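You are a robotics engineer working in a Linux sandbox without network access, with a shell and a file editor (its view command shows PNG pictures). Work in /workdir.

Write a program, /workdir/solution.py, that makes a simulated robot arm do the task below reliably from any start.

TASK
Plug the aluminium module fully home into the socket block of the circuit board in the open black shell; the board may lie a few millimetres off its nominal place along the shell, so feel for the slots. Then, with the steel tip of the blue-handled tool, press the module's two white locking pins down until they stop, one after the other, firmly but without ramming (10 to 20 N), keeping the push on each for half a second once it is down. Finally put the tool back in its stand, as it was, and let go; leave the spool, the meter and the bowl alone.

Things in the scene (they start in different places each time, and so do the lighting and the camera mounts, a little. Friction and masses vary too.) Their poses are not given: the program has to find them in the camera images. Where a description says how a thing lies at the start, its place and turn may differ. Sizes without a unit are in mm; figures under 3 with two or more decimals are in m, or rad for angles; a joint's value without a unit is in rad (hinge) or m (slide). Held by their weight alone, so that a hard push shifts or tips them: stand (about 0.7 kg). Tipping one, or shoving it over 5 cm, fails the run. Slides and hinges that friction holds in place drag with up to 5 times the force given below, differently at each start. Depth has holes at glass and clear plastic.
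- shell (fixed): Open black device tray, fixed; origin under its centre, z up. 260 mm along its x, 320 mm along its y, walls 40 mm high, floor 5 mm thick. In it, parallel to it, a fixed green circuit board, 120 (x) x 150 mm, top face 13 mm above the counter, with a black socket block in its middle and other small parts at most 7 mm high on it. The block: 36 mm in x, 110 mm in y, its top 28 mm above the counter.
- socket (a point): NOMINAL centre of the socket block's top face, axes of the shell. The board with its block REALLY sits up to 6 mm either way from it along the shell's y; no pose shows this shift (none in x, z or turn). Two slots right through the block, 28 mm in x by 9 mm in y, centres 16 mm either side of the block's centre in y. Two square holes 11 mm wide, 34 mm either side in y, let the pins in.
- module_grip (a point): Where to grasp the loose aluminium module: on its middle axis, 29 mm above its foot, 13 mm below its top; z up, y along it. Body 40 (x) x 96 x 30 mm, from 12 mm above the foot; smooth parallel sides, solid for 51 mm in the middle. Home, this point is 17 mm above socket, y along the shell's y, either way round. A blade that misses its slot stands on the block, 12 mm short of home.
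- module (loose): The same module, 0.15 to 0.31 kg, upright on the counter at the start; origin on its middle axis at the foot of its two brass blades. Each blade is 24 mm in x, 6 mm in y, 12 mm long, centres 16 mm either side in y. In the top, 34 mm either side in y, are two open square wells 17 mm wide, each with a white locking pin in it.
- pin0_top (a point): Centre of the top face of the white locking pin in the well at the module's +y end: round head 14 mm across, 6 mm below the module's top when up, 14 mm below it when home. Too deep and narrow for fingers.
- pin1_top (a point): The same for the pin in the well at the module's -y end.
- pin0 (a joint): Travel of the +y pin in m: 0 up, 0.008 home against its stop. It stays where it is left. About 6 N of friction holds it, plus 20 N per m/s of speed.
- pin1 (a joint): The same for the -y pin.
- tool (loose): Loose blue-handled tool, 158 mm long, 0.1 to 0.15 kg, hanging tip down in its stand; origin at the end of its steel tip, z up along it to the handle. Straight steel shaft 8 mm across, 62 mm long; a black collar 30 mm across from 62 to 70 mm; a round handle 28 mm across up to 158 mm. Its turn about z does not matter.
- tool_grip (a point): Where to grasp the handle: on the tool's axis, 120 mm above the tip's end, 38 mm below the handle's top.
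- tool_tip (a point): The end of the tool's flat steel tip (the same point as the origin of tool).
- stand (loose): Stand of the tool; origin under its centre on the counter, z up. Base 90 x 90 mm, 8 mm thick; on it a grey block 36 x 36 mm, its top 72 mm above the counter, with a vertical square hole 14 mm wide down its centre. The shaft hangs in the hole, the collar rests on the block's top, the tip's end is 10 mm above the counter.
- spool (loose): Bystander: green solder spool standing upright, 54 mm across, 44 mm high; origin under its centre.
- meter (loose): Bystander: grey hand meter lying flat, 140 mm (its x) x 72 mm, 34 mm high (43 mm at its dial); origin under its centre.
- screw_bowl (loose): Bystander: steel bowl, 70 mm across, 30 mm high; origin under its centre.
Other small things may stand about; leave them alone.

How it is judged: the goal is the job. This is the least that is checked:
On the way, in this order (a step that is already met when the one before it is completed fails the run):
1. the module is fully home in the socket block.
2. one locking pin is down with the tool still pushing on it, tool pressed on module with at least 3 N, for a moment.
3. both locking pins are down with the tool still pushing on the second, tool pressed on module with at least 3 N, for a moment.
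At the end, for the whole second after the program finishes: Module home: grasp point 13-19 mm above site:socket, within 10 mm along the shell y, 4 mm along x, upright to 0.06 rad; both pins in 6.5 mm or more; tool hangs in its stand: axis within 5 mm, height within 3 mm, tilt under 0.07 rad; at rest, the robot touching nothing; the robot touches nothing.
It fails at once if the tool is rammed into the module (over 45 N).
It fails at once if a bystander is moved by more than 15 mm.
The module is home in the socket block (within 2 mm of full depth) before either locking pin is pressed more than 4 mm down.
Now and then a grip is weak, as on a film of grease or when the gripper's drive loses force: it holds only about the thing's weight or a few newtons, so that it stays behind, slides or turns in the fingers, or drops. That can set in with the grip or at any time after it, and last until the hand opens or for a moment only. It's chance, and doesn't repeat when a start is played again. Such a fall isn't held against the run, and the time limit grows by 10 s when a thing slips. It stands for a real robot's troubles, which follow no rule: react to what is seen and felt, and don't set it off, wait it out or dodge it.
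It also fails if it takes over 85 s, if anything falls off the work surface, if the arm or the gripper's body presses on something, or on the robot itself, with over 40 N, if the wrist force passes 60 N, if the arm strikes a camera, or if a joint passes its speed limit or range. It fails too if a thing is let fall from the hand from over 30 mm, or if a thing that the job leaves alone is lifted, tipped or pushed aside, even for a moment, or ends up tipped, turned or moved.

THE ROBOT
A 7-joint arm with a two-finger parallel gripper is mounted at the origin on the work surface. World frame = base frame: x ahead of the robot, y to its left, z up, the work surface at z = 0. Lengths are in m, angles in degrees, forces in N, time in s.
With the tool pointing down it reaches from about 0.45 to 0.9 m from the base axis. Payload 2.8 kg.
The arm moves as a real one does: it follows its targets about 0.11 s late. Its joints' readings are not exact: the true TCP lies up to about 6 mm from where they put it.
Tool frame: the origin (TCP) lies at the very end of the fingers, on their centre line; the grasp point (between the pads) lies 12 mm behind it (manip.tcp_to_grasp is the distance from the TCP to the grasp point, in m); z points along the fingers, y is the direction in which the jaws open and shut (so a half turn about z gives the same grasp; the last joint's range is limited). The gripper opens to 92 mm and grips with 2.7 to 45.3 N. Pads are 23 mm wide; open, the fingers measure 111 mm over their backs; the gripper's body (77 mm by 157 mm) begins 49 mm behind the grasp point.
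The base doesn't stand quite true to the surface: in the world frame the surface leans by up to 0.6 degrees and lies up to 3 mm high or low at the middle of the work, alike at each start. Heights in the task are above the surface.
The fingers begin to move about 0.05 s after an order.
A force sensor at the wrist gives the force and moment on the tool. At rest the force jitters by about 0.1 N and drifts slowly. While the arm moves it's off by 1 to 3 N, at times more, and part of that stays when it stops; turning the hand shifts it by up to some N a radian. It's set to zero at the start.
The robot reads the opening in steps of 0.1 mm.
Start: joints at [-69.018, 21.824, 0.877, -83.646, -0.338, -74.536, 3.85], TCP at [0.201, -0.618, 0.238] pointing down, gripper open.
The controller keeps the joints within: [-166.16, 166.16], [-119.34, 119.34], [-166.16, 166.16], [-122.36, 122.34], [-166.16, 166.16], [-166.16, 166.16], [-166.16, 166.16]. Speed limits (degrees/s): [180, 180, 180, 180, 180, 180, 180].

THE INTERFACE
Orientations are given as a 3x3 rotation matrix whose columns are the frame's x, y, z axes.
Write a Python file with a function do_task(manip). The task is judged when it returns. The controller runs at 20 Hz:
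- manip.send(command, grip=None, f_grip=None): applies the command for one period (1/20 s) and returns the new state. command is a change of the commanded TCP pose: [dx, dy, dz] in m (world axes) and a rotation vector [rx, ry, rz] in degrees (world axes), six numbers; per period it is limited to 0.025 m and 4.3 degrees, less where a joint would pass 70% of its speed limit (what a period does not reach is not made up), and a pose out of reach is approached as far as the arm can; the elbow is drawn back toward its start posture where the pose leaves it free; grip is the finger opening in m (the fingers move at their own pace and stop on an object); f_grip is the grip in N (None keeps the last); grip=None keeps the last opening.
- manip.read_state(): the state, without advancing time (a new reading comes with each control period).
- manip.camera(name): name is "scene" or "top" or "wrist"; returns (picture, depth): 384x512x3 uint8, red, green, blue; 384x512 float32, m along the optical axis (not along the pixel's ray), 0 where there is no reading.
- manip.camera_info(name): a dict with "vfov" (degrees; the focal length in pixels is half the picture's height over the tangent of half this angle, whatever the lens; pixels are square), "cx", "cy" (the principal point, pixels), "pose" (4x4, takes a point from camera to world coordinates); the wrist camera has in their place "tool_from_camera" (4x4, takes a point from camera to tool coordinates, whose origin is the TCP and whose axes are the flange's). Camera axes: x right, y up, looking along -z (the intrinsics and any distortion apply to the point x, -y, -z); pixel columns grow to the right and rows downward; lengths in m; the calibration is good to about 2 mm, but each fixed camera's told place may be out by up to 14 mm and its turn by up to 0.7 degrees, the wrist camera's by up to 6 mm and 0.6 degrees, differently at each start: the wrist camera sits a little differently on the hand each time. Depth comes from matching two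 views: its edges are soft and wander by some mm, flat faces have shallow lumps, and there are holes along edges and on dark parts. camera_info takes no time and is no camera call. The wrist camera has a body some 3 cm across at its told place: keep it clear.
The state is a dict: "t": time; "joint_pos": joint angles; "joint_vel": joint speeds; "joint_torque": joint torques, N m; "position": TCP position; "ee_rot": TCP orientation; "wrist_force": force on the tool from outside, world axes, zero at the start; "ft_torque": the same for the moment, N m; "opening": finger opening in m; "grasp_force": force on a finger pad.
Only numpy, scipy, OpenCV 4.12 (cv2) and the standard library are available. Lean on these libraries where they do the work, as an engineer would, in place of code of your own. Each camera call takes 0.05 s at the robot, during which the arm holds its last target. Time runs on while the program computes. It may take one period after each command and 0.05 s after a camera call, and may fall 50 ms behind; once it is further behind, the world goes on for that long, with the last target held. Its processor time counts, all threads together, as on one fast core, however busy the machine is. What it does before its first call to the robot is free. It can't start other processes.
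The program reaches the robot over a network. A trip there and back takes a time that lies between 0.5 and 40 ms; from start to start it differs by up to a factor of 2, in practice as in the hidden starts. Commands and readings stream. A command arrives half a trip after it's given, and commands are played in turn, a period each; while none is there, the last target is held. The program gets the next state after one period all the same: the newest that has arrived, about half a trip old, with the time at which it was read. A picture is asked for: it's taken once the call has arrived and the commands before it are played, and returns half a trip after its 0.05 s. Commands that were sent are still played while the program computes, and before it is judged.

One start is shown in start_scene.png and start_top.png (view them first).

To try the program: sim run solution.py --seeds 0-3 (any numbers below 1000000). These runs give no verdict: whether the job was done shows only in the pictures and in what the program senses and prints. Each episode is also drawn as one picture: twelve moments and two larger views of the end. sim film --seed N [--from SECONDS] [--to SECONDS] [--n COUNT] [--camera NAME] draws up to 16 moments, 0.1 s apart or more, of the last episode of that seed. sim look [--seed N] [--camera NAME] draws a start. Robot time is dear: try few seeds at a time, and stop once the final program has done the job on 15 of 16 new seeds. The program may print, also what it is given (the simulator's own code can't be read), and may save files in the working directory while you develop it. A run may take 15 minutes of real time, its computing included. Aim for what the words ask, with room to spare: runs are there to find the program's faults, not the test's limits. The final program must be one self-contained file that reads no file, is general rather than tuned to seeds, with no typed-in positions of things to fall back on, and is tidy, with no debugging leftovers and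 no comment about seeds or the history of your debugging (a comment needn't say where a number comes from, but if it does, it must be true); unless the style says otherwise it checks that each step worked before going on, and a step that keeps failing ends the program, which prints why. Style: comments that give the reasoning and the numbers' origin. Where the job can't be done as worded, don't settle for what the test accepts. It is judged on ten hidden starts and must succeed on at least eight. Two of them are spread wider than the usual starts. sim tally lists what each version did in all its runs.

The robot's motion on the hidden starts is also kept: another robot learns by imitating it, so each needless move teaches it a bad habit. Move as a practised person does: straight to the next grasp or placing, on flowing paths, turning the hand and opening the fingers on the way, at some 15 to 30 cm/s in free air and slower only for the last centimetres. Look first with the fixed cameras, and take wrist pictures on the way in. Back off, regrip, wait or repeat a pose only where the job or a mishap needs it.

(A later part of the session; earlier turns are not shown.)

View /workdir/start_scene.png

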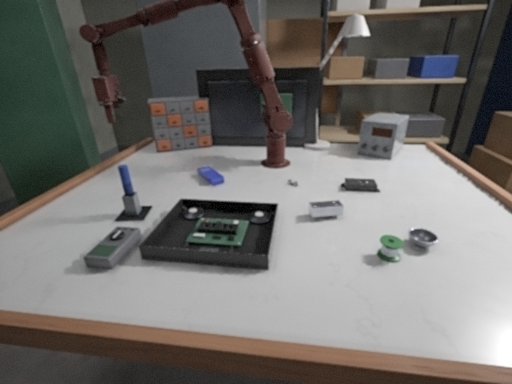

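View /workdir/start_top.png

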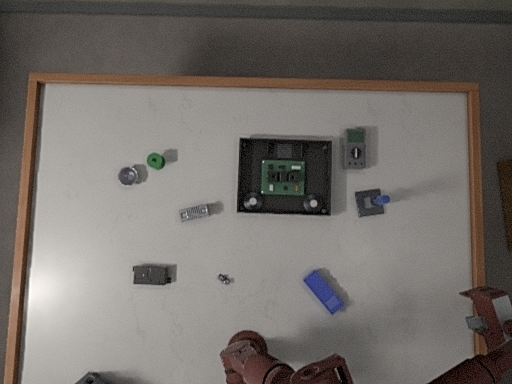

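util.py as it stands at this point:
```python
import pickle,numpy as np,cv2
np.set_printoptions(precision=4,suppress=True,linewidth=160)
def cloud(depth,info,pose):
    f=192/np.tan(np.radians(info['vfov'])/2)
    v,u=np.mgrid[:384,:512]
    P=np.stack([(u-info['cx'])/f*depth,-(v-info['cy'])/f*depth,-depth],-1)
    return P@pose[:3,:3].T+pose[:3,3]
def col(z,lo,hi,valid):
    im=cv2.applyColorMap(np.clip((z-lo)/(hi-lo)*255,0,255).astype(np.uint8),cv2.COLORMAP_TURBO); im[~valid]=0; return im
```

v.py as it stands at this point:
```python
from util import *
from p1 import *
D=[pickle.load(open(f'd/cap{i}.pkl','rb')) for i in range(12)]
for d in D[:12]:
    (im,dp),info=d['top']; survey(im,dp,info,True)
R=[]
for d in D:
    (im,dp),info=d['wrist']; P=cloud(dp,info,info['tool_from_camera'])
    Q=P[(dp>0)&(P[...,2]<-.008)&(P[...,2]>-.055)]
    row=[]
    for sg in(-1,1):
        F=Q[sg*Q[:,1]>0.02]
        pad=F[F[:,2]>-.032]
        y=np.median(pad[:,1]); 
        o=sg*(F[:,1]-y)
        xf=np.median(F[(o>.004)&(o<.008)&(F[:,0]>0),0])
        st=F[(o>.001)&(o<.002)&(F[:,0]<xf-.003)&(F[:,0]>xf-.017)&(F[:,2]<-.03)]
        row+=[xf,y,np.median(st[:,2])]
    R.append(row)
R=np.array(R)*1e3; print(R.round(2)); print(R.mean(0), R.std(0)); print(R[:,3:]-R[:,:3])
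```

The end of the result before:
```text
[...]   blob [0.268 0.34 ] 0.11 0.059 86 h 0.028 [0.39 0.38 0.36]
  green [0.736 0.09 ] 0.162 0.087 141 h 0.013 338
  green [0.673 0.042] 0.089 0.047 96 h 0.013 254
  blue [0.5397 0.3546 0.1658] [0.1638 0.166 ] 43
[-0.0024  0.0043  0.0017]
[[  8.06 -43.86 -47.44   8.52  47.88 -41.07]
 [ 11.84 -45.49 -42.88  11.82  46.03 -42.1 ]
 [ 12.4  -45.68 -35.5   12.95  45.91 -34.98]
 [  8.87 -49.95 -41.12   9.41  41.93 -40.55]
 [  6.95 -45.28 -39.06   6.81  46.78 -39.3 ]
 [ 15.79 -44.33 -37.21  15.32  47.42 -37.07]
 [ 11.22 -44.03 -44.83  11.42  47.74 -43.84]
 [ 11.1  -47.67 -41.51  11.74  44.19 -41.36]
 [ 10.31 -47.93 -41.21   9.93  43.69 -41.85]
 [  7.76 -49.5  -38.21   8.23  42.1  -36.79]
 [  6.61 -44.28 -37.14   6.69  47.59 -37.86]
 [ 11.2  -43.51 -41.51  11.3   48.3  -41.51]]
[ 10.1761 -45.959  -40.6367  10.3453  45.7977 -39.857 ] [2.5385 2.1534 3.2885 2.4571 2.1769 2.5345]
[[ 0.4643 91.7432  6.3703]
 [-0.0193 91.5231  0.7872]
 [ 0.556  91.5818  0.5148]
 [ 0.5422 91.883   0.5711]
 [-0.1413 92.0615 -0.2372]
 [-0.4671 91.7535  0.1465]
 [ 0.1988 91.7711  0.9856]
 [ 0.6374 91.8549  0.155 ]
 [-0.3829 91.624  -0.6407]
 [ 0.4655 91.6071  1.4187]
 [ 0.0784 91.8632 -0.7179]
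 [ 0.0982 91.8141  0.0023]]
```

```bash
cd /workdir; cat > rec.py <<'E'


# ---- development recorder (appended to a copy of the program, never part of it)
import pickle as _pk, os as _os, time as _tm, traceback as _tb
class _Rec:
    def __init__(s, m):
        s.m = m; s.log = []; s.pics = []; s.tcp_to_grasp = m.tcp_to_grasp
        s.info = {c: m.camera_info(c) for c in ("top", "scene", "wrist")}
    def send(s, c, grip=None, f_grip=None):
        st = s.m.send(c, grip=grip, f_grip=f_grip); s.log.append((np.array(c), grip, f_grip, st)); return st
    def read_state(s): return s.m.read_state()
    def camera_info(s, n): return s.m.camera_info(n)
    def camera(s, n):
        a = s.m.read_state(); r = s.m.camera(n); s.pics.append((n, r, a, s.m.read_state(), len(s.log))); return r
_task = do_task
def do_task(m):
    r = _Rec(m)
    try: _task(r)
    except Exception: print(_tb.format_exc())
    key = "%.0f" % (r.info["top"]["pose"][:3, 3] @ [1e6, 3e5, 1e4])
    _pk.dump(dict(log=r.log, pics=r.pics, info=r.info), open("d/run_%s.pkl" % key, "wb"))
    print("saved", key)
E
cat > ex1.py <<'E'
def ease(s):
    s=min(max(s,0),1); return s**3*(10-15*s+6*s*s)
def down(yaw):
    c,s=np.cos(yaw),np.sin(yaw); return np.array([[c,s,0],[s,-c,0],[0,0,-1.]])
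class Arm:
    def __init__(s,m):
        s.m=m; s.st=m.read_state(); s.p=np.array(s.st['position']); s.R=np.array(s.st['ee_rot'])
    def go(s,p,R,T,bow=0,grip=None,f=None):
        p0,R0=s.p.copy(),s.R.copy(); w=Rot.from_matrix(R@R0.T).as_rotvec(); n=int(T*20)
        for i in range(1,n+1):
            e=ease(i/n); q=p0+(np.array(p)-p0)*e; q[0]+=bow*4*e*(1-e); Q=Rot.from_rotvec(w*e).as_matrix()@R0
            s.st=s.m.send(np.r_[q-s.p,Rot.from_matrix(Q@s.R.T).as_rotvec(degrees=True)],grip=grip,f_grip=f); s.p,s.R=q,Q
    def wait(s,n,**k): s.go(s.p,s.R,n/20+.001,**k)
def do_task(m):
    a=Arm(m)
    m.camera('top'); m.camera('wrist')
    # seed 0 coarse values, exploration only
    mod=np.array([.446,-.198]); R=down(np.radians(-91))
    a.go([*mod,.16],R,2.2); m.camera('wrist'); a.wait(8); m.camera('wrist')
    a.go([*mod,.09],R,.8); a.wait(8); m.camera('wrist')
    b=np.array([.68,-.065]); R=down(np.radians(-101))
    a.go([*b,.16],R,1.6); a.wait(8); m.camera('wrist')
    a.go([*b,.09],R,.8); a.wait(8); m.camera('wrist')
    t=np.array([.462,.322]); R=down(np.radians(0))
    a.go([*b,.25],down(np.radians(-90)),1.); 
    a.go([*t,.25],R,2.4); a.wait(8); m.camera('wrist')
    a.go([*t,.20],R,.8); a.wait(8); m.camera('wrist')
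    # time the picture against the readings
    p0=a.p.copy()
    for i in range(24):
        a.st=m.send([0,-.0075*min(1,(i+1)/4) if i<10 else .0075*min(1,(i-9)/4),0,0,0,0])
        if i in(6,8,16,19): m.camera('wrist')
    a.wait(10);m.camera('wrist')
E
cat p1.py ex1.py rec.py > dev.py; sim run dev.py --seeds 0; ls d pics
```

```text
seed 0: ran (15.98 s)
  peaks (forces smoothed over 0.04 s; joint_speed as a share of its limit): {'wrist_N': 2.08, 'joint_speed': 0.35}
  printed:
    saved 430911
seed 0 drawn, picture: /workdir/pics/film_13_0.png
1 run
d:
cap0.pkl
cap1.pkl
cap10.pkl
cap11.pkl
cap2.pkl
cap3.pkl
cap4.pkl
cap5.pkl
cap6.pkl
cap7.pkl
cap8.pkl
cap9.pkl
run_430911.pkl
scene.png
top.png
v.png
v2.png

pics:
film_13_0.png
```

```bash
cd /workdir; cp d/run_430911.pkl d/ex1.pkl; cat > v.py <<'E'
from util import *
r=pickle.load(open('d/ex1.pkl','rb'))
ims=[]
for n,(im,dp),a,b,k in r['pics'][2:9]+r['pics'][10:11]:
    T=np.eye(4);T[:3,:3]=a['ee_rot'];T[:3,3]=a['position']
    P=cloud(dp,r['info']['wrist'],T@r['info']['wrist']['tool_from_camera'])
    ims.append(np.hstack([(255*(im[:,:,::-1]/255.)**.7).astype(np.uint8),col(P[...,2],-.01,.06 if k<190 else .18,dp>0)]))
cv2.imwrite('d/v.png',np.vstack([np.hstack(ims[i:i+2]) for i in range(0,8,2)]))
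for n,_,a,b,k in r['pics']: print(n,k,a['t'],b['t'],a['position'],b['position'], r['log'][min(k,len(r['log'])-1)][3]['t'])
p=np.array(r['pics'][0][2]['position'])
for i,(c,g,f,s) in enumerate(r['log']):
    p=p+c[:3]
    if i%4==0 or i>250: print(i,round(s['t'],3),p*1e3,(s['position']-p)*1e3,s['wrist_force'].round(2),s['ee_rot'][:2,2], s['joint_pos'][6].round())
E
python3 v.py
```

View /workdir/d/v.png

```text
top 0 0.0 0.0583 [ 0.2017 -0.6162  0.2352] [ 0.2016 -0.6162  0.2353] 0.1833
wrist 0 0.0583 0.1333 [ 0.2016 -0.6162  0.2353] [ 0.2016 -0.6162  0.2353] 0.1833
wrist 44 2.3333 2.4 [ 0.4445 -0.1985  0.1638] [ 0.4443 -0.1984  0.163 ] 2.45
wrist 52 2.8 2.875 [ 0.4451 -0.2001  0.163 ] [ 0.4452 -0.2     0.1631] 2.925
wrist 76 4.075 4.1417 [ 0.4447 -0.1996  0.0928] [ 0.4444 -0.1995  0.0925] 4.1917
wrist 116 6.1417 6.2167 [ 0.6784 -0.067   0.1633] [ 0.6787 -0.067   0.1633] 6.2667
wrist 140 7.4167 7.4833 [ 0.6793 -0.0668  0.0932] [ 0.6792 -0.0668  0.093 ] 7.5333
wrist 216 11.2833 11.3583 [0.4617 0.3198 0.2532] [0.4617 0.3199 0.2532] 11.4083
wrist 240 12.5583 12.625 [0.4605 0.3193 0.202 ] [0.4607 0.3194 0.2022] 12.675
wrist 247 12.975 13.0417 [0.4625 0.298  0.2029] [0.4622 0.2874 0.2031] 13.0917
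wrist 249 13.1417 13.2167 [0.4634 0.2748 0.2033] [0.4634 0.2683 0.2033] 13.2667
wrist 257 13.6167 13.6833 [0.4618 0.2772 0.2034] [0.4613 0.2891 0.2034] 13.7333
wrist 260 13.8333 13.9083 [0.4602 0.3044 0.2033] [0.4624 0.3117 0.2033] 13.9583
wrist 274 14.6083 14.675 [0.4611 0.35   0.2033] [0.4609 0.3495 0.2033] 14.6083
0 0.183 [ 201.6807 -616.1436  235.2253] [-0.029  -0.0535  0.0209] [0.04 0.15 0.1 ] [0.0005 0.0085] 4.0
4 0.383 [ 204.6551 -611.0529  234.3094] [-2.488  -5.261   0.9278] [-0.64 -0.11  0.48] [0.0008 0.0064] 4.0
8 0.583 [ 216.6731 -590.4846  230.6092] [ -8.4045 -16.0279   4.1965] [-1.87 -0.2  -0.55] [0.0009 0.0006] 5.0
12 0.783 [ 240.0444 -550.4854  223.4132] [-14.732  -26.9632   7.2744] [-1.84 -0.48  0.52] [ 0.0003 -0.0011] 9.0
16 0.983 [ 273.5289 -493.1779  213.1034] [-21.0026 -36.8653   9.4043] [-1.67 -1.46 -1.27] [ 0.     -0.0025] 16.0
20 1.183 [ 313.4283 -424.8916  200.8185] [-24.0865 -42.6321  10.7244] [ 0.53 -1.16  0.38] [ 0.0002 -0.0038] 25.0
24 1.383 [ 354.6789 -354.2926  188.1175] [-24.4712 -42.2055  11.0073] [0.92 1.99 0.73] [-0.0022 -0.0027] 37.0
28 1.583 [ 391.9441 -290.5147  176.6437] [-21.1386 -35.9781  10.2336] [-0.23  1.32  0.87] [-0.0042 -0.0031] 49.0
32 1.783 [ 420.7063 -241.2893  167.7879] [-16.325  -26.9211   8.5932] [-2.11  1.06 -0.76] [-0.005  -0.0045] 60.0
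36 1.983 [ 438.3597 -211.0762  162.3524] [-10.0218 -15.6835   7.8673] [ 0.23 -0.32  0.33] [-0.0034 -0.0069] 68.0
40 2.183 [ 445.3026 -199.1936  160.2147] [-3.9441 -5.2339  6.1445] [-0.58  0.36 -0.08] [-0.0028 -0.0079] 72.0
44 2.45 [ 446. -198.  160.] [-1.9937 -0.631   2.5451] [-0.12  0.32 -0.13] [-0.0063 -0.0072] 73.0
48 2.65 [ 446. -198.  160.] [-1.3528 -1.9969  2.8294] [ 0.43 -0.05  0.09] [-0.0051 -0.0084] 73.0
52 2.925 [ 446.     -198.      159.8447] [-0.6738 -2.0119  3.2795] [ 0.46 -0.13  0.01] [-0.0038 -0.008 ] 73.0
56 3.125 [ 446.     -198.      147.3996] [ 0.8112 -2.4137 13.5553] [0.12 0.31 0.36] [-0.0006 -0.0089] 73.0
60 3.325 [ 446.     -198.      116.8819] [ 1.2883 -2.0528 22.342 ] [ 1.43 -1.38  0.  ] [ 0.0004 -0.0077] 73.0
64 3.525 [ 446.     -198.       93.4138] [ 0.2427 -1.6243 15.2235] [ 0.91 -0.08 -0.94] [-0.003  -0.0063] 73.0
68 3.725 [ 446. -198.   90.] [-0.2779 -1.7973  4.191 ] [-0.47 -0.14 -0.06] [-0.0038 -0.0072] 73.0
72 3.925 [ 446. -198.   90.] [-0.6657 -1.9914  3.2466] [0.   0.01 0.02] [-0.0037 -0.0084] 73.0
76 4.192 [ 446.0681 -197.9613   90.0204] [-1.7928 -1.4829  2.4149] [ 0.07 -0.21  0.19] [-0.0054 -0.0073] 73.0
80 4.392 [ 452.965  -194.0412   92.0836] [-6.2942 -5.1611  1.2555] [-0.46  0.22 -0.03] [-0.0035 -0.0079] 73.0
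84 4.592 [ 478.5672 -179.4896   99.7423] [-19.192 -15.155  -1.75 ] [ 0.09 -0.82 -0.95] [-0.0041 -0.0085] 75.0
88 4.792 [ 522.8211 -154.3367  112.9807] [-28.2383 -19.3616  -4.855 ] [-0.5  -0.95 -0.49] [-0.0036 -0.0071] 80.0
92 4.992 [ 576.6753 -123.7273  129.0909] [-31.9105 -20.4846  -6.2385] [ 1.97 -0.37  0.41] [-0.0035 -0.0064] 86.0
96 5.192 [627.2222 -94.9976 144.2118] [-28.4666 -17.8115  -5.3992] [-0.54 -2.56 -0.73] [-0.0034 -0.0062] 93.0
100 5.392 [662.8398 -74.7534 154.8666] [-17.3777 -10.8298  -2.7431] [-0.43  1.13 -0.85] [ 0.0014 -0.0058] 98.0
104 5.592 [678.3329 -65.9476 159.5013] [-5.9558 -3.8318  0.5538] [-0.4   0.73  0.8 ] [ 0.0007 -0.0055] 101.0
108 5.792 [680. -65. 160.] [-0.0527  0.1768  2.7587] [ 0.45 -0.36  0.54] [-0.0025 -0.0059] 101.0
112 5.992 [680. -65. 160.] [-0.663  -1.5916  3.2697] [0.62 0.34 0.11] [-0.0055 -0.0077] 101.0
116 6.267 [680.     -65.     159.8447] [-1.0805 -2.0069  3.4366] [ 0.07 -0.38  0.05] [-0.0067 -0.0073] 101.0
120 6.467 [680.     -65.     147.3996] [ 0.776  -2.0582 13.9259] [-0.32 -0.4   0.76] [-0.002  -0.0074] 101.0
124 6.667 [680.     -65.     116.8819] [ 0.6875 -1.9181 22.4823] [ 1.72 -0.56  0.23] [-0.0025 -0.0072] 101.0
128 6.867 [680.     -65.      93.4138] [-0.5156 -1.8094 14.4469] [ 0.5  -0.16  1.23] [-0.0057 -0.007 ] 101.0
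132 7.067 [680. -65.  90.] [-0.6286 -1.82    3.7547] [ 0.03 -0.2   0.19] [-0.0056 -0.007 ] 101.0
136 7.267 [680. -65.  90.] [-0.445  -1.8622  3.3975] [-0.15  0.05  0.15] [-0.0044 -0.0072] 101.0
140 7.533 [680.     -65.      90.1853] [-0.8605 -1.8142  2.7819] [0.27 0.03 0.15] [-0.0053 -0.0071] 101.0
144 7.733 [680.     -65.     106.5625] [ -2.0857  -1.7004 -12.6123] [-0.01  0.62 -0.58] [-0.0099 -0.0067] 100.0
148 7.933 [680.     -65.     155.0997] [ -1.5972  -1.855  -29.7902] [-0.17  2.41  0.93] [-0.0094 -0.0076] 98.0
152 8.133 [680.     -65.     212.3729] [ -0.7637  -1.187  -30.8507] [-0.63 -0.68 -0.02] [-0.0066 -0.0067] 94.0
156 8.333 [680.     -65.     245.7421] [ -0.3074  -1.1923 -13.8659] [ 0.39 -2.07  1.46] [-0.0037 -0.007 ] 91.0
160 8.533 [679.9809 -64.9661 250.    ] [-0.4088 -1.2983  1.3631] [0.06 0.38 0.2 ] [-0.0036 -0.0075] 90.0
164 8.733 [677.9049 -61.2808 250.    ] [ 1.3917 -4.865   2.6254] [ 0.63 -0.    0.18] [-0.004  -0.0077] 89.0
168 8.933 [669.3684 -46.1264 250.    ] [  6.7688 -16.4362   4.1983] [-1.29 -0.6   0.42] [ 0.0026 -0.0093] 88.0
172 9.133 [652.3802 -15.9685 250.    ] [ 10.7843 -22.1529   3.5947] [ 0.85 -0.91  1.08] [ 0.0003 -0.0073] 85.0
176 9.333 [627.315   28.5279 250.    ] [ 15.5662 -29.2731   3.7912] [ 1.16 -0.77 -0.82] [ 0.002  -0.0068] 80.0
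180 9.533 [596.282   83.6186 250.    ] [ 18.8841 -34.5332   4.0364] [ 0.72 -0.02 -0.82] [ 0.0039 -0.0064] 74.0
184 9.733 [562.4942 143.5997 250.    ] [ 19.6523 -36.5156   4.25  ] [-0.13 -0.45 -0.19] [ 0.0041 -0.0061] 67.0
188 9.933 [529.6378 201.9273 250.    ] [ 17.2194 -32.9743   4.3974] [-1.74  1.74 -1.2 ] [ 0.0032 -0.0064] 60.0
192 10.133 [501.2413 252.3377 250.    ] [ 14.1106 -28.2663   4.4379] [ 0.17  0.9  -2.73] [ 0.0047 -0.0055] 53.0
196 10.333 [480.0446 289.9666 250.    ] [  9.3762 -20.5712   4.3982] [ 0.24 -0.62 -0.99] [ 0.0055 -0.0041] 48.0
200 10.533 [467.3685 312.4697 250.    ] [  4.3283 -12.0962   4.4241] [ 0.09 -0.4   0.93] [ 0.0071 -0.0032] 44.0
204 10.733 [462.4836 321.1415 250.    ] [-0.7327 -5.1059  3.4243] [-0.33 -0.69  0.02] [ 0.0069 -0.0042] 43.0
208 10.933 [462. 322. 250.] [-0.8082 -2.5972  3.243 ] [-0.42 -0.57 -0.05] [ 0.0083 -0.0048] 42.0
212 11.133 [462. 322. 250.] [-0.3607 -2.3715  3.1611] [-0.53 -0.68 -0.03] [ 0.0079 -0.0039] 42.0
216 11.408 [462.     322.     249.8891] [-0.3617 -2.0085  3.3083] [-0.54 -0.65 -0.04] [ 0.0079 -0.0033] 41.0
220 11.608 [462.     322.     240.9997] [ 0.2701 -1.4086 10.7018] [-1.14 -0.71  0.35] [ 0.0095 -0.0019] 41.0
224 11.808 [462.     322.     219.2014] [ 0.8143 -0.834  17.4334] [-1.16 -0.71  0.85] [ 0.0109 -0.0005] 41.0
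228 12.008 [462.     322.     202.4384] [-0.4513 -1.7099 11.521 ] [-0.7  -0.93 -0.86] [ 0.007 -0.003] 41.0
232 12.208 [462. 322. 200.] [-0.4014 -1.969   3.7909] [-0.81 -0.56  0.32] [ 0.0075 -0.0037] 41.0
236 12.408 [462. 322. 200.] [-0.9181 -2.2958  2.7105] [-1.05  0.05  0.13] [ 0.007 -0.004] 41.0
240 12.675 [462.    320.125 200.   ] [-1.1576 -0.5718  2.4039] [-0.66 -0.29  0.1 ] [ 0.0065 -0.0044] 41.0
244 12.875 [462.   295.75 200.  ] [ 1.0991 16.6853  2.8934] [-1.23  0.89  0.29] [0.0109 0.0003] 40.0
248 13.142 [462.   265.75 200.  ] [1.4219 9.0791 3.2852] [ 0.06 -1.31  0.32] [ 0.0078 -0.0044] 37.0
251 13.367 [462.    263.875 200.   ] [-0.7377 -4.1439  3.352 ] [-0.39  0.03 -0.29] [ 0.0067 -0.0037] 35.0
252 13.417 [462.  269.5 200. ] [ -0.5958 -10.7567   3.4198] [-0.18 -0.08  0.57] [ 0.0066 -0.0039] 35.0
253 13.467 [462. 277. 200.] [ -0.3182 -18.2787   3.2251] [-0.77 -0.09  0.29] [ 0.0073 -0.0042] 35.0
254 13.517 [462.  284.5 200. ] [ -0.4271 -22.1761   3.1383] [-1.25  0.42  0.03] [ 0.0065 -0.0045] 35.0
255 13.567 [462. 292. 200.] [ -0.272  -22.7864   3.2789] [-1.17  0.01 -0.28] [ 0.0069 -0.0033] 36.0
256 13.617 [462.  299.5 200. ] [ -0.2129 -22.3361   3.4021] [-1.21  0.16 -1.13] [ 0.0073 -0.0029] 37.0
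257 13.733 [462. 307. 200.] [-1.4073 -8.6339  3.1439] [-1.75  2.77  0.51] [0.0107 0.0018] 38.0
258 13.783 [462.  314.5 200. ] [ -1.7928 -12.7746   3.3217] [-0.39 -0.86  0.8 ] [ 0.0097 -0.0001] 38.0
259 13.833 [462. 322. 200.] [ -1.7952 -17.624    3.2934] [-1.68 -1.4  -0.23] [ 0.0059 -0.0039] 39.0
260 13.958 [462.  329.5 200. ] [  0.722  -11.2651   3.0391] [-0.71  0.23  0.96] [ 0.0108 -0.0002] 40.0
261 14.008 [462. 337. 200.] [ -1.245  -13.8248   3.1676] [-1.03 -0.64  1.19] [ 0.0088 -0.0017] 40.0
262 14.058 [462.  344.5 200. ] [ -2.3617 -16.5565   3.199 ] [-1.01  0.17  0.61] [ 0.0056 -0.0043] 41.0
263 14.108 [462. 352. 200.] [ -1.5442 -17.9871   3.2452] [-0.43 -0.3   1.09] [ 0.0064 -0.004 ] 41.0
264 14.158 [462. 352. 200.] [ -0.8313 -11.4375   3.2679] [-0.7   0.71  0.42] [ 0.0068 -0.0038] 42.0
265 14.208 [462. 352. 200.] [ 0.03   -4.4858  3.0265] [ 0.13 -0.17  0.58] [ 0.0101 -0.0005] 42.0
266 14.258 [462. 352. 200.] [-0.9114 -0.3711  3.0341] [-1.08  0.52 -0.36] [0.01 0.  ] 43.0
267 14.308 [462. 352. 200.] [-1.1292  0.4114  3.0249] [-0.61 -0.07  0.29] [ 0.0095 -0.0009] 43.0
268 14.358 [462. 352. 200.] [-1.228   0.5011  3.0544] [-0.82 -0.29 -0.04] [ 0.0093 -0.0016] 43.0
269 14.408 [462. 352. 200.] [-0.9788 -0.009   3.1511] [-0.39 -0.43  0.16] [ 0.0094 -0.0023] 43.0
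270 14.458 [462. 352. 200.] [-0.7149 -0.6408  3.2433] [-0.49 -0.49  0.05] [ 0.0094 -0.003 ] 43.0
271 14.508 [462. 352. 200.] [-0.6765 -1.1483  3.2898] [-0.52 -0.05  0.64] [ 0.0088 -0.0034] 43.0
272 14.558 [462. 352. 200.] [-0.767  -1.6063  3.3073] [-0.5  -0.48  0.29] [ 0.0079 -0.004 ] 43.0
273 14.608 [462. 352. 200.] [-0.921  -2.0266  3.3105] [-0.62 -0.47  0.28] [ 0.0069 -0.0047] 43.0
```

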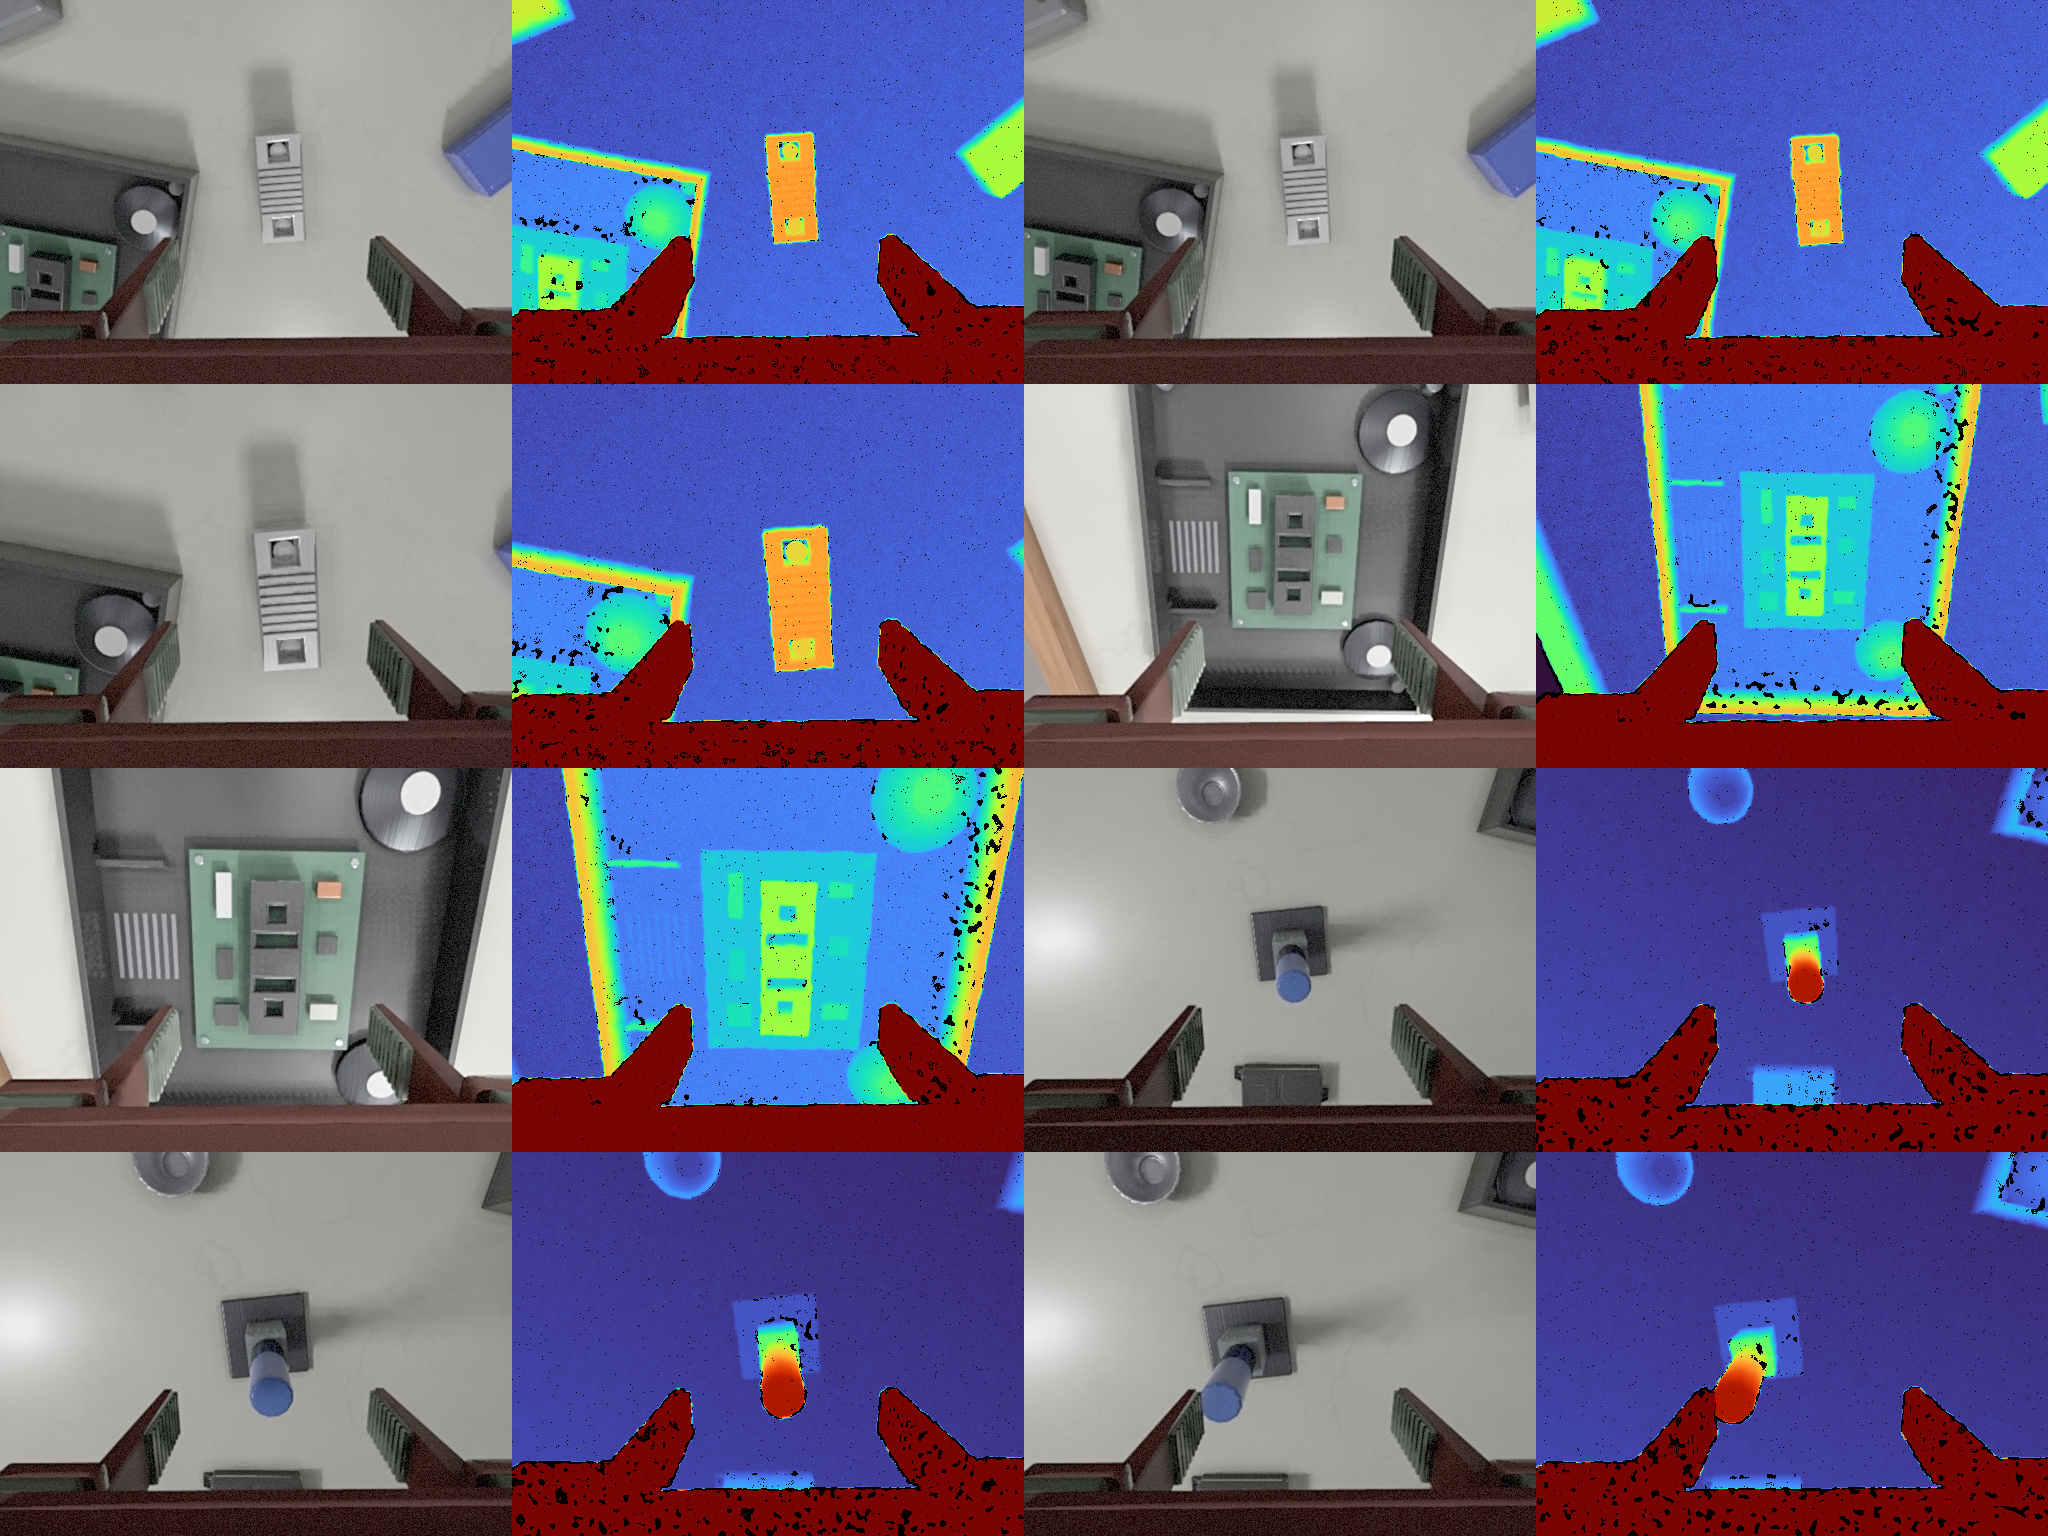

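```bash
cd /workdir; cat > v.py <<'E'
from util import *
from scipy.spatial.transform import Rotation as Rot
r=pickle.load(open('d/ex1.pkl','rb'))
for n,(im,dp),a,b,k in r['pics'][7:]:
    out=[]
    for s in (a,b):
        T=np.eye(4);T[:3,:3]=s['ee_rot'];T[:3,3]=s['position']
        P=cloud(dp,r['info']['wrist'],T@r['info']['wrist']['tool_from_camera'])
        m=(im[...,2]>1.4*im[...,0].astype(float))&(P[...,2]>.16)&(dp>0)
        z=np.median(P[m][:,2]); m&=P[...,2]>z-.002
        out.append(P[m].mean(0)*1e3)
    print(k,round(b['t']-a['t'],3),out)
t=np.array([l[3]['t'] for l in r['log']]); C=np.cumsum([l[0][:3] for l in r['log']],0); M=np.array([l[3]['position'] for l in r['log']])
for tau in np.arange(.1,.2,.01):
    tt=np.c_[t-.05,t].ravel(); CC=np.stack([np.vstack([[0,0,0],C[:-1]]),C],1).reshape(-1,3)
    E=M-np.stack([np.interp(t-tau,tt+np.arange(len(tt))*1e-9,CC[:,i]) for i in range(3)],1)
    print(round(tau,2),E[10:240].std(0)*1e3)
    if abs(tau-.14)<.001: EE=E
can=np.full((600,1500,3),255,np.uint8)
EE=EE-np.median(EE,0)
for i,c in enumerate([(0,0,255),(0,160,0),(255,0,0)]):
    cv2.polylines(can,[np.c_[t*100,300-EE[:,i]*5e4].astype(np.int32)],False,c)
for y in range(0,600,50): cv2.line(can,(0,y),(1500,y),(220,220,220))
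cv2.imwrite('d/v.png',can)
E
python3 v.py; python3 -c "import matplotlib"
```

View /workdir/d/v.png

```text
216 0.075 [array([447.8336, 317.5973, 167.67  ]), array([447.8151, 317.6976, 167.6841])]
240 0.067 [array([448.0174, 317.4282, 167.6156]), array([448.1853, 317.5595, 167.7767])]
247 0.067 [array([448.0431, 319.596 , 167.6491]), array([447.7173, 308.9595, 167.7997])]
249 0.075 [array([447.418 , 318.6029, 168.9453]), array([447.4396, 312.0955, 169.0446])]
257 0.067 [array([447.7726, 313.9462, 167.6616]), array([447.1979, 325.8175, 167.6693])]
260 0.075 [array([447.0285, 314.9126, 167.684 ]), array([449.3456, 322.3521, 167.6199])]
274 0.067 [array([448.5838, 317.9293, 167.4652]), array([448.3058, 317.4432, 167.5006])]
0.1 [1.6951 1.8865 1.8546]
0.11 [1.0131 1.145  1.1868]
0.12 [1.0449 1.2483 0.7278]
0.13 [1.752  2.0738 0.8964]
0.14 [2.6381 3.0883 1.4932]
0.15 [3.5724 4.1557 2.1928]
0.16 [4.5294 5.2539 2.9158]
0.17 [5.4939 6.3583 3.6535]
0.18 [6.4625 7.4662 4.3985]
0.19 [7.4336 8.5762 5.1476]
Traceback (most recent call last):
  File "<string>", line 1, in <module>
    import matplotlib
ModuleNotFoundError: No module named 'matplotlib'
```

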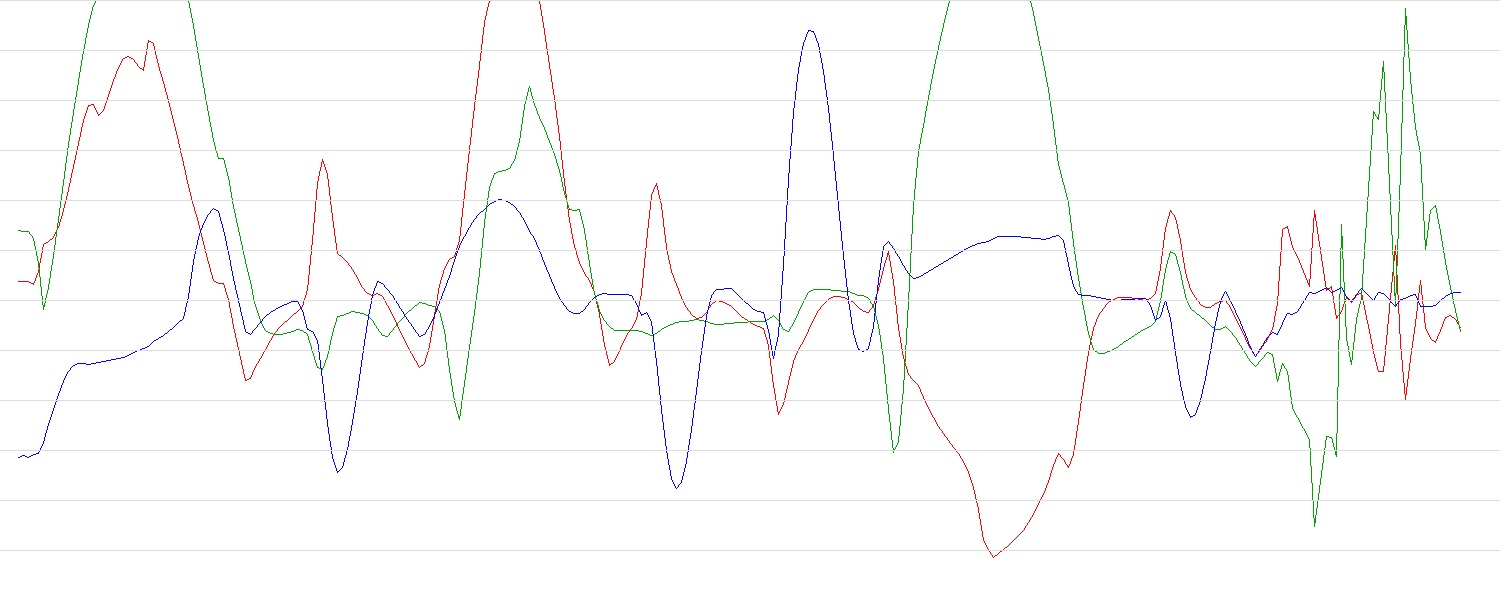

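```bash
cd /workdir; cat > a_head.py <<'E'
"""Plug the module into its socket, press both locking pins with the tool, put the tool back.

The top camera tells roughly where things are. Everything that needs millimetres is measured
with the wrist camera on the way in, the held thing and its target in the same picture, so that
errors of the camera's mount and of the joint readings cancel. The last millimetres are felt.
Lengths are in m, angles in rad, forces in N, times in s.
"""
from collections import namedtuple

import cv2
import numpy as np
from scipy.optimize import least_squares
from scipy.spatial.transform import Rotation

cv2.setNumThreads(1)

# Sizes from the task description.
MODULE_SIZE = (0.096, 0.040)
MODULE_HEIGHT = 0.042
MODULE_GRIP_DEPTH = 0.013       # grasp point below the module's top
BLADE_LENGTH = 0.012
WELL_OFFSET = 0.034
PIN_UP, PIN_HOME = 0.006, 0.014  # pin head below the module's top
BOARD_SIZE = (0.150, 0.120)
BOARD_HEIGHT = 0.013
BLOCK_HEIGHT = 0.015            # above the board
TOOL_LENGTH = 0.158
TOOL_GRIP_DEPTH = 0.038         # grasp point below the handle's top
HANDLE_RADIUS = 0.014
HANDLE_LENGTH = 0.088
SHAFT_LENGTH = 0.062
TOOL_TOP = 0.168                # above the counter, hanging in the stand

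# The hand in the tool frame, measured with the wrist camera and averaged over many mounts.
FINGER_FRONT = 0.0103           # x of the fingers' faces that look at the camera
PAD_STEP = -0.0400              # z of the ledge where each pad begins

UP = np.array([0.0, 0.0, 1.0])

Rect = namedtuple("Rect", "centre yaw")  # centre of the top face, heading of the long side


class Mishap(Exception):
    """A step did not work; it may be tried again."""


def heading(yaw):
    return np.array([np.cos(yaw), np.sin(yaw), 0.0])


def pointing_down(yaw):
    return np.column_stack([heading(yaw), heading(yaw - np.pi / 2), -UP])


def half_turns_off(angle):
    """The angle, less the nearest whole number of half turns."""
    return (angle + np.pi / 2) % np.pi - np.pi / 2


def flat_distance(a, b):
    return np.linalg.norm(np.asarray(a)[..., :2] - np.asarray(b)[..., :2], axis=-1)


def transform(rotation, position):
    pose = np.eye(4)
    pose[:3, :3], pose[:3, 3] = rotation, position
    return pose


E
cat > b_see.py <<'E'
# ---------------------------------------------------------------- seeing

class View:
    """A picture with its depth turned into points, in the frame that `pose` leads to."""

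    def __init__(self, picture, depth, rays, pose):
        self.picture, self.depth, self.rays, self.pose = picture, depth, rays, pose
        self.valid = depth > 0
        self.points = cv2.transform(rays * depth[..., None], pose[:3].astype(np.float32))
        self.x, self.y, self.z = cv2.split(self.points)

    def in_frame(self, frame):
        """The same view with its points in `frame` (4x4, given in the present frame)."""
        return View(self.picture, self.depth, self.rays, np.linalg.inv(frame) @ self.pose)

    def colours(self):
        return cv2.split(cv2.blur(self.picture, (3, 3)).astype(np.float32) + 1)

    def around(self, centre, radius):
        dx, dy = self.x - float(centre[0]), self.y - float(centre[1])
        return self.valid & (dx * dx + dy * dy < radius ** 2)

    def above(self, plane):
        a, b, c = map(float, plane)
        return self.z - (a * self.x + b * self.y + c)

    def cast(self, pixels, plane):
        """Where the rays of (rows, columns) meet the plane z = a x + b y + c."""
        rays, eye = self.rays[pixels] @ self.pose[:3, :3].T, self.pose[:3, 3]
        normal = np.array([-plane[0], -plane[1], 1.0])
        return eye + rays * ((plane[2] - eye @ normal) / (rays @ normal))[:, None]


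def pixel_rays(info):
    focal = 192 / np.tan(np.radians(info["vfov"]) / 2)
    row, col = np.mgrid[:384, :512]
    return np.float32(np.dstack([(col - info["cx"]) / focal, (info["cy"] - row) / focal,
                                 -np.ones(row.shape)]))


def morph(mask, operation, size):
    return cv2.morphologyEx(mask.astype(np.uint8), operation, np.ones((size, size), np.uint8)) > 0


def blobs(mask, least):
    """The connected patches of at least `least` pixels, largest first, each as (rows, columns)."""
    _, labels, stats, _ = cv2.connectedComponentsWithStats(mask.astype(np.uint8))
    for i in 1 + np.argsort(-stats[1:, cv2.CC_STAT_AREA]):
        x, y, w, h, area = stats[i]
        if area < least:
            return
        rows, cols = np.nonzero(labels[y:y + h, x:x + w] == i)
        yield rows + y, cols + x


def outline(patch, hidden):
    """A patch's outer edge pixels, without those at the picture's rim or next to `hidden` ones."""
    mask = np.zeros(hidden.shape, np.uint8)
    mask[patch] = 1
    contours, _ = cv2.findContours(mask, cv2.RETR_EXTERNAL, cv2.CHAIN_APPROX_NONE)
    cols, rows = np.vstack(contours)[:, 0].T
    keep = ~hidden[rows, cols] & (rows > 1) & (rows < 382) & (cols > 1) & (cols < 510)
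    return rows[keep], cols[keep]


def fit_plane(points, bands):
    """z = a x + b y + c through most of the points, refitted within ever narrower bands."""
    points = points[::len(points) // 3000 + 1].astype(float)
    design = np.column_stack([points[:, :2], np.ones(len(points))])
    plane = np.array([0.0, 0.0, np.median(points[:, 2])])
    for band in bands:
        near = np.abs(design @ plane - points[:, 2]) <= band
        if near.sum() > 10:
            plane = np.linalg.lstsq(design[near], points[near, 2], rcond=None)[0]
    return plane


def on_plane(xy, plane):
    return np.array([xy[0], xy[1], plane[0] * xy[0] + plane[1] * xy[1] + plane[2]])


def bounding_box(points):
    """Centre, (length, width) and heading of the smallest rectangle round the points."""
    centre, (a, b), angle = cv2.minAreaRect(np.float32(points[:, :2] * 1000))
    return (np.array(centre) / 1000, np.array([max(a, b), min(a, b)]) / 1000,
            np.radians(angle + (90 if b > a else 0)))


def fit_rectangle(edge, size, centre, yaw):
    """Centre and heading of a rectangle of known size from points on (part of) its edge.

    Blur moves all edges in or out alike, so that margin is fitted too: one end and both long
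    sides are then enough. Returns None if these are not there.
    """
    def sides(p):
        d = edge[:, :2] * 1000 - p[:2]
        c, s = np.cos(p[2] / 100), np.sin(p[2] / 100)
        local = np.column_stack([c * d[:, 0] + s * d[:, 1], c * d[:, 1] - s * d[:, 0]])
        return local, np.abs(local) - 500 * np.array(size) - p[3]

    if len(edge) < 40:
        return None
    p = np.array([centre[0] * 1000, centre[1] * 1000, yaw * 100, 0.0])  # mm and 0.01 rad
    for loss, scale in (("soft_l1", 2.0), ("cauchy", 0.7)):
        p = least_squares(lambda p: np.append(sides(p)[1].max(1), 2 * p[3]), p,
                          loss=loss, f_scale=scale, max_nfev=12, xtol=1e-4).x
    local, off = sides(p)
    on_end, on_side = (np.abs(off) < 1.5).T
    seen = on_end.sum(), (on_side & (local[:, 1] > 0)).sum(), (on_side & (local[:, 1] < 0)).sum()
    if min(seen) < 15 or np.mean(on_end | on_side) < 0.5:
        return None
    return p[:2] / 1000, p[2] / 100


def calibrated_mount(view, mount):
    """The wrist camera's mount, shifted so that it sees the open fingers where they really are."""
    points = view.points[view.valid & (view.z > -0.055) & (view.z < -0.008) & (np.abs(view.y) > 0.02)]
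    marks = []
    for side in (-1, 1):
        finger = points[side * points[:, 1] > 0]
        if len(finger) < 500:
            return mount
        pad_y = np.median(finger[finger[:, 2] > -0.032, 1])
        x, behind_pad, z = finger[:, 0], side * (finger[:, 1] - pad_y), finger[:, 2]
        front = np.median(x[(behind_pad > 0.004) & (behind_pad < 0.008) & (x > 0)])
        # The ledge shows as a heap of points between the pad's face and the finger's, 3 mm behind.
        ledge = z[(behind_pad > 0.001) & (behind_pad < 0.002) & (x < front - 0.003) & (z < -0.030)]
        counts = (np.abs(ledge[:, None] - ledge) < 0.001).sum(1)
        marks.append([front, pad_y, ledge[np.argmax(counts)] if len(ledge) else PAD_STEP])
    shift = np.array([FINGER_FRONT, 0.0, PAD_STEP]) - np.mean(marks, axis=0)
    return transform(np.eye(3), np.clip(np.nan_to_num(shift), -0.008, 0.008)) @ mount


def greenness(view):
    red, green, blue = view.colours()
    return (green - 0.75 * red - 0.25 * blue) / green


def blueness(view):
    red, _, blue = view.colours()
    return (blue - red) / blue


class Survey:
    """What the top camera shows, good to 2 or 3 cm. Heights are given above the counter."""

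    def __init__(self, view):
        self.view = view
        reach = np.hypot(view.x, view.y)
        self.work = view.valid & (view.x > 0) & (reach > 0.36) & (reach < 0.95) & (np.abs(view.z) < 0.25)
        self.counter = fit_plane(view.points[self.work & (np.abs(view.z) < 0.05)], (0.025, 0.012, 0.006))
        self.height = view.above(self.counter)

    def box(self, patch, height):
        return bounding_box(self.view.cast(patch, self.counter + height * UP))

    def best_box(self, patches, size, height, tolerance):
        boxes = [self.box(patch, height) for patch in patches]
        misfit = [np.abs(box[1] - size).max() for box in boxes]
        if not boxes or min(misfit) > tolerance:
            return None
        centre, _, yaw = boxes[np.argmin(misfit)]
        return Rect(np.append(centre, height), yaw)

    def board(self):
        green = greenness(self.view)
        green = self.work & (green > np.median(green[self.work][::20]) + 0.13) & (self.height < 0.03)
        green = morph(morph(green, cv2.MORPH_OPEN, 2), cv2.MORPH_CLOSE, 7)
        return self.best_box(blobs(green, 300), BOARD_SIZE, BOARD_HEIGHT, 0.03)

    def module(self):
        """A patch of the module's size and height that is neither dark nor coloured."""
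        raised = morph(self.work & (self.height > 0.024) & (self.height < 0.07), cv2.MORPH_CLOSE, 2)
        raised = morph(raised, cv2.MORPH_OPEN, 5)  # takes away the shell's thin walls
        patches = []
        for patch in blobs(raised, 150):
            colour = np.median(self.view.picture[patch], axis=0)
            if np.ptp(colour) < 0.25 * colour.max() and np.median(self.height[patch]) > 0.034:
                patches.append(patch)
        return self.best_box(patches, MODULE_SIZE, MODULE_HEIGHT, 0.018)

    def tool_top(self):
        tall = self.work & (blueness(self.view) > 0.28) & (self.height > 0.11) & (self.height < 0.19)
        for patch in blobs(morph(tall, cv2.MORPH_CLOSE, 3) & tall, 12):
            height = self.height[patch]
            top = self.view.points[patch][height > np.percentile(height, 85) - 0.008]
            return np.append(np.median(top[:, :2], axis=0), TOOL_TOP)
        return None


def find_module(view, guess, radius=0.10):
    """The module's top face in a wrist view, near `guess`; None if it is not there."""
    near = view.around(guess, radius) & (np.abs(view.z - guess[2]) < 0.016)
    if near.sum() < 800:
        return None
    level = np.percentile(view.z[near], 60)
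    top = morph(near & (np.abs(view.z - level) < 0.007), cv2.MORPH_CLOSE, 3)
    hidden = morph(view.valid & (view.z > level + 0.015), cv2.MORPH_DILATE, 9)
    for patch in blobs(morph(top, cv2.MORPH_OPEN, 7), 800):
        plane = fit_plane(view.points[patch], (0.004, 0.002, 0.001))
        centre, size, yaw = bounding_box(view.cast(patch, plane))
        if abs(size[1] - MODULE_SIZE[1]) > 0.01 or abs(size[0] - MODULE_SIZE[0]) > 0.015:
            continue
        fit = fit_rectangle(view.cast(outline(patch, hidden), plane), MODULE_SIZE, centre, yaw)
        if fit:
            return Rect(on_plane(fit[0], plane), fit[1])
    return None


def find_board(view, guess):
    """The board's top face in a wrist view, from its green outline against the black shell."""
    green = greenness(view)
    low = view.around(guess.centre, 0.13) & (view.z < guess.centre[2] + 0.02)
    sample = green[low][::10]
    if len(sample) < 300:
        return None
    grey, full = np.percentile(sample, [20, 90])
    hidden = morph(view.valid & (view.z > guess.centre[2] + 0.03), cv2.MORPH_DILATE, 11)
    board = morph((green > (grey + full) / 2) & morph(low, cv2.MORPH_CLOSE, 9), cv2.MORPH_OPEN, 3)
    if (board & low).sum() < 2000:
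        return None
    plane = fit_plane(view.points[board & low], (0.004, 0.002, 0.001))
    board &= ~view.valid | (np.abs(view.above(plane)) < 0.009)
    patches = list(blobs(board, 1000))
    if not patches:
        return None
    patch = tuple(np.concatenate(index) for index in zip(*patches))
    edge = view.cast(outline(patch, hidden), plane)
    if len(edge) < 100:
        return None
    # Start from the outline's extent, measured from the end under the camera, which is never hidden.
    yaw = guess.yaw + half_turns_off(2 * (bounding_box(edge)[2] - guess.yaw)) / 2
    along = heading(yaw) * np.sign(heading(yaw) @ view.pose[:3, 1])
    across = np.cross(UP, along)
    centre = (along * (np.percentile(edge @ along, 98) - BOARD_SIZE[0] / 2)
              + across * np.percentile(edge @ across, [2, 98]).mean())
    rim = (np.abs(np.column_stack([(edge - centre) @ along, (edge - centre) @ across]))
           - np.array(BOARD_SIZE) / 2).max(1) > -0.005
    fit = fit_rectangle(edge[rim], BOARD_SIZE, centre, yaw)
    return fit and Rect(on_plane(fit[0], plane), fit[1])


def find_tool_top(view, guess):
    """The centre of the upright handle's top face in a wrist view."""
    handle = view.around(guess, 0.06) & (np.abs(view.z - guess[2]) < 0.03) & (blueness(view) > 0.2)
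    if handle.sum() < 200:
        return None
    level = np.percentile(view.z[handle], 70)
    for patch in blobs(morph(handle & (np.abs(view.z - level) < 0.003), cv2.MORPH_CLOSE, 5), 150):
        level = np.median(view.z[patch][view.valid[patch]])
        centre, size, _ = bounding_box(view.cast(patch, level * UP))
        if np.abs(size - 2 * HANDLE_RADIUS).max() < 0.006:
            return np.append(view.cast(patch, level * UP)[:, :2].mean(0), level)
    return None


E
cat > v.py <<'E'
from util import *
import time
exec(open('a_head.py').read()+open('b_see.py').read())
D=[pickle.load(open(f'd/cap{i}.pkl','rb')) for i in range(12)]
for d in D:
    (im,dp),info=d['top']; rays=pixel_rays(info); t=time.process_time()
    s=Survey(View(im,dp,rays,info['pose'])); o=s.board(),s.module(),s.tool_top()
    (im,dp),info=d['wrist']; M=info['tool_from_camera']; rays=pixel_rays(info)
    print(*[(x and (x.centre,round(np.degrees(x.yaw)))) for x in o[:2]],o[2],(calibrated_mount(View(im,dp,rays,M),M)-M)[:3,3]*1e3,round(time.process_time()-t,3))
r=pickle.load(open('d/ex1.pkl','rb'))
im,dp=r['pics'][1][1]; M=calibrated_mount(View(im,dp,rays,M),M)
for i,(n,(im,dp),a,b,k) in enumerate(r['pics']):
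    if i<2: continue
    f=1-.05/(b['t']-a['t'])
    t=time.process_time()
    v=View(im,dp,rays,transform(a['ee_rot'],a['position']*(1-f)+b['position']*f)@M)
    if i<5: print(find_module(v,[.446,-.198,.042]),end='')
    elif i<7: print(find_board(v,Rect(np.array([.68,-.065,.013]),np.radians(80))),end='')
    else: print(find_tool_top(v,[.462,.322,.168]),end='')
    print(round(time.process_time()-t,3))
E
python3 v.py
```

```text
(array([ 0.6812, -0.0779,  0.013 ]), 77) (array([ 0.4422, -0.1993,  0.042 ]), 89) [0.4636 0.3217 0.168 ] [ 2.0093 -2.0106  1.4358] 0.026
(array([ 0.5473, -0.1165,  0.013 ]), 91) (array([ 0.5021, -0.3683,  0.042 ]), 171) [0.5047 0.2336 0.168 ] [-1.5266 -0.2704  2.3687] 0.021
(array([ 0.5791, -0.0703,  0.013 ]), 79) (array([0.5449, 0.313 , 0.042 ]), 171) [ 0.5231 -0.3787  0.168 ] [-2.3742 -0.1156 -4.7021] 0.017
(array([0.6441, 0.0636, 0.013 ]), 102) (array([ 0.4503, -0.3998,  0.042 ]), 147) [0.5384 0.321  0.168 ] [1.1575 4.0077 0.6707] 0.017
(array([0.6319, 0.0075, 0.013 ]), 80) (array([0.4574, 0.315 , 0.042 ]), 43) [ 0.4481 -0.2092  0.168 ] [ 3.4188 -0.752  -1.149 ] 0.016
(array([ 0.5226, -0.0298,  0.013 ]), 84) (array([0.5155, 0.2396, 0.042 ]), 145) [ 0.4982 -0.3142  0.168 ] [-5.2545 -1.5437 -3.0602] 0.018
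(array([0.6579, 0.0618, 0.013 ]), 91) (array([ 0.4327, -0.237 ,  0.042 ]), 22) [0.4099 0.3951 0.168 ] [-1.0182 -1.856   4.0627] 0.018
(array([ 0.6362, -0.0746,  0.013 ]), 84) (array([0.4542, 0.1893, 0.042 ]), 9) [ 0.3767 -0.3709  0.168 ] [-1.1207  1.7413  1.1478] 0.017
(array([0.4584, 0.1254, 0.013 ]), 97) (array([ 0.4436, -0.2727,  0.042 ]), 31) [0.4631 0.3923 0.168 ] [0.1765 2.1187 1.287 ] 0.017
(array([0.5644, 0.0123, 0.013 ]), 81) (array([ 0.3714, -0.3878,  0.042 ]), 1) [0.5615 0.2594 0.168 ] [ 2.3027  3.6993 -3.1059] 0.019
(array([ 0.5005, -0.115 ,  0.013 ]), 78) (array([ 0.3438, -0.3729,  0.042 ]), 10) [0.4266 0.4136 0.168 ] [ 3.6533 -1.6549 -2.6797] 0.017
(array([0.7071, 0.0537, 0.013 ]), 96) (array([ 0.3657, -0.3848,  0.042 ]), 34) [0.5393 0.3536 0.168 ] [-0.9521 -2.3962  1.0158] 0.02
Rect(centre=array([ 0.4337, -0.198 ,  0.038 ]), yaw=np.float64(1.6306626295220723))0.014
Rect(centre=array([ 0.4338, -0.1977,  0.038 ]), yaw=np.float64(1.6309376381330234))0.014
Rect(centre=array([ 0.4334, -0.1983,  0.038 ]), yaw=np.float64(1.640479750161773))0.009
Rect(centre=array([ 0.6746, -0.0778,  0.0077]), yaw=np.float64(1.361532302036071))0.011
Rect(centre=array([ 0.6743, -0.0773,  0.0077]), yaw=np.float64(1.3601553455520767))0.013
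[0.45   0.3196 0.1662]0.004
[0.4503 0.3195 0.1662]0.004
[0.4502 0.3189 0.1662]0.004
[0.4491 0.3181 0.1663]0.004
[0.4499 0.3188 0.1662]0.004
[0.45   0.3194 0.1662]0.004
[0.4508 0.32   0.166 ]0.004
```

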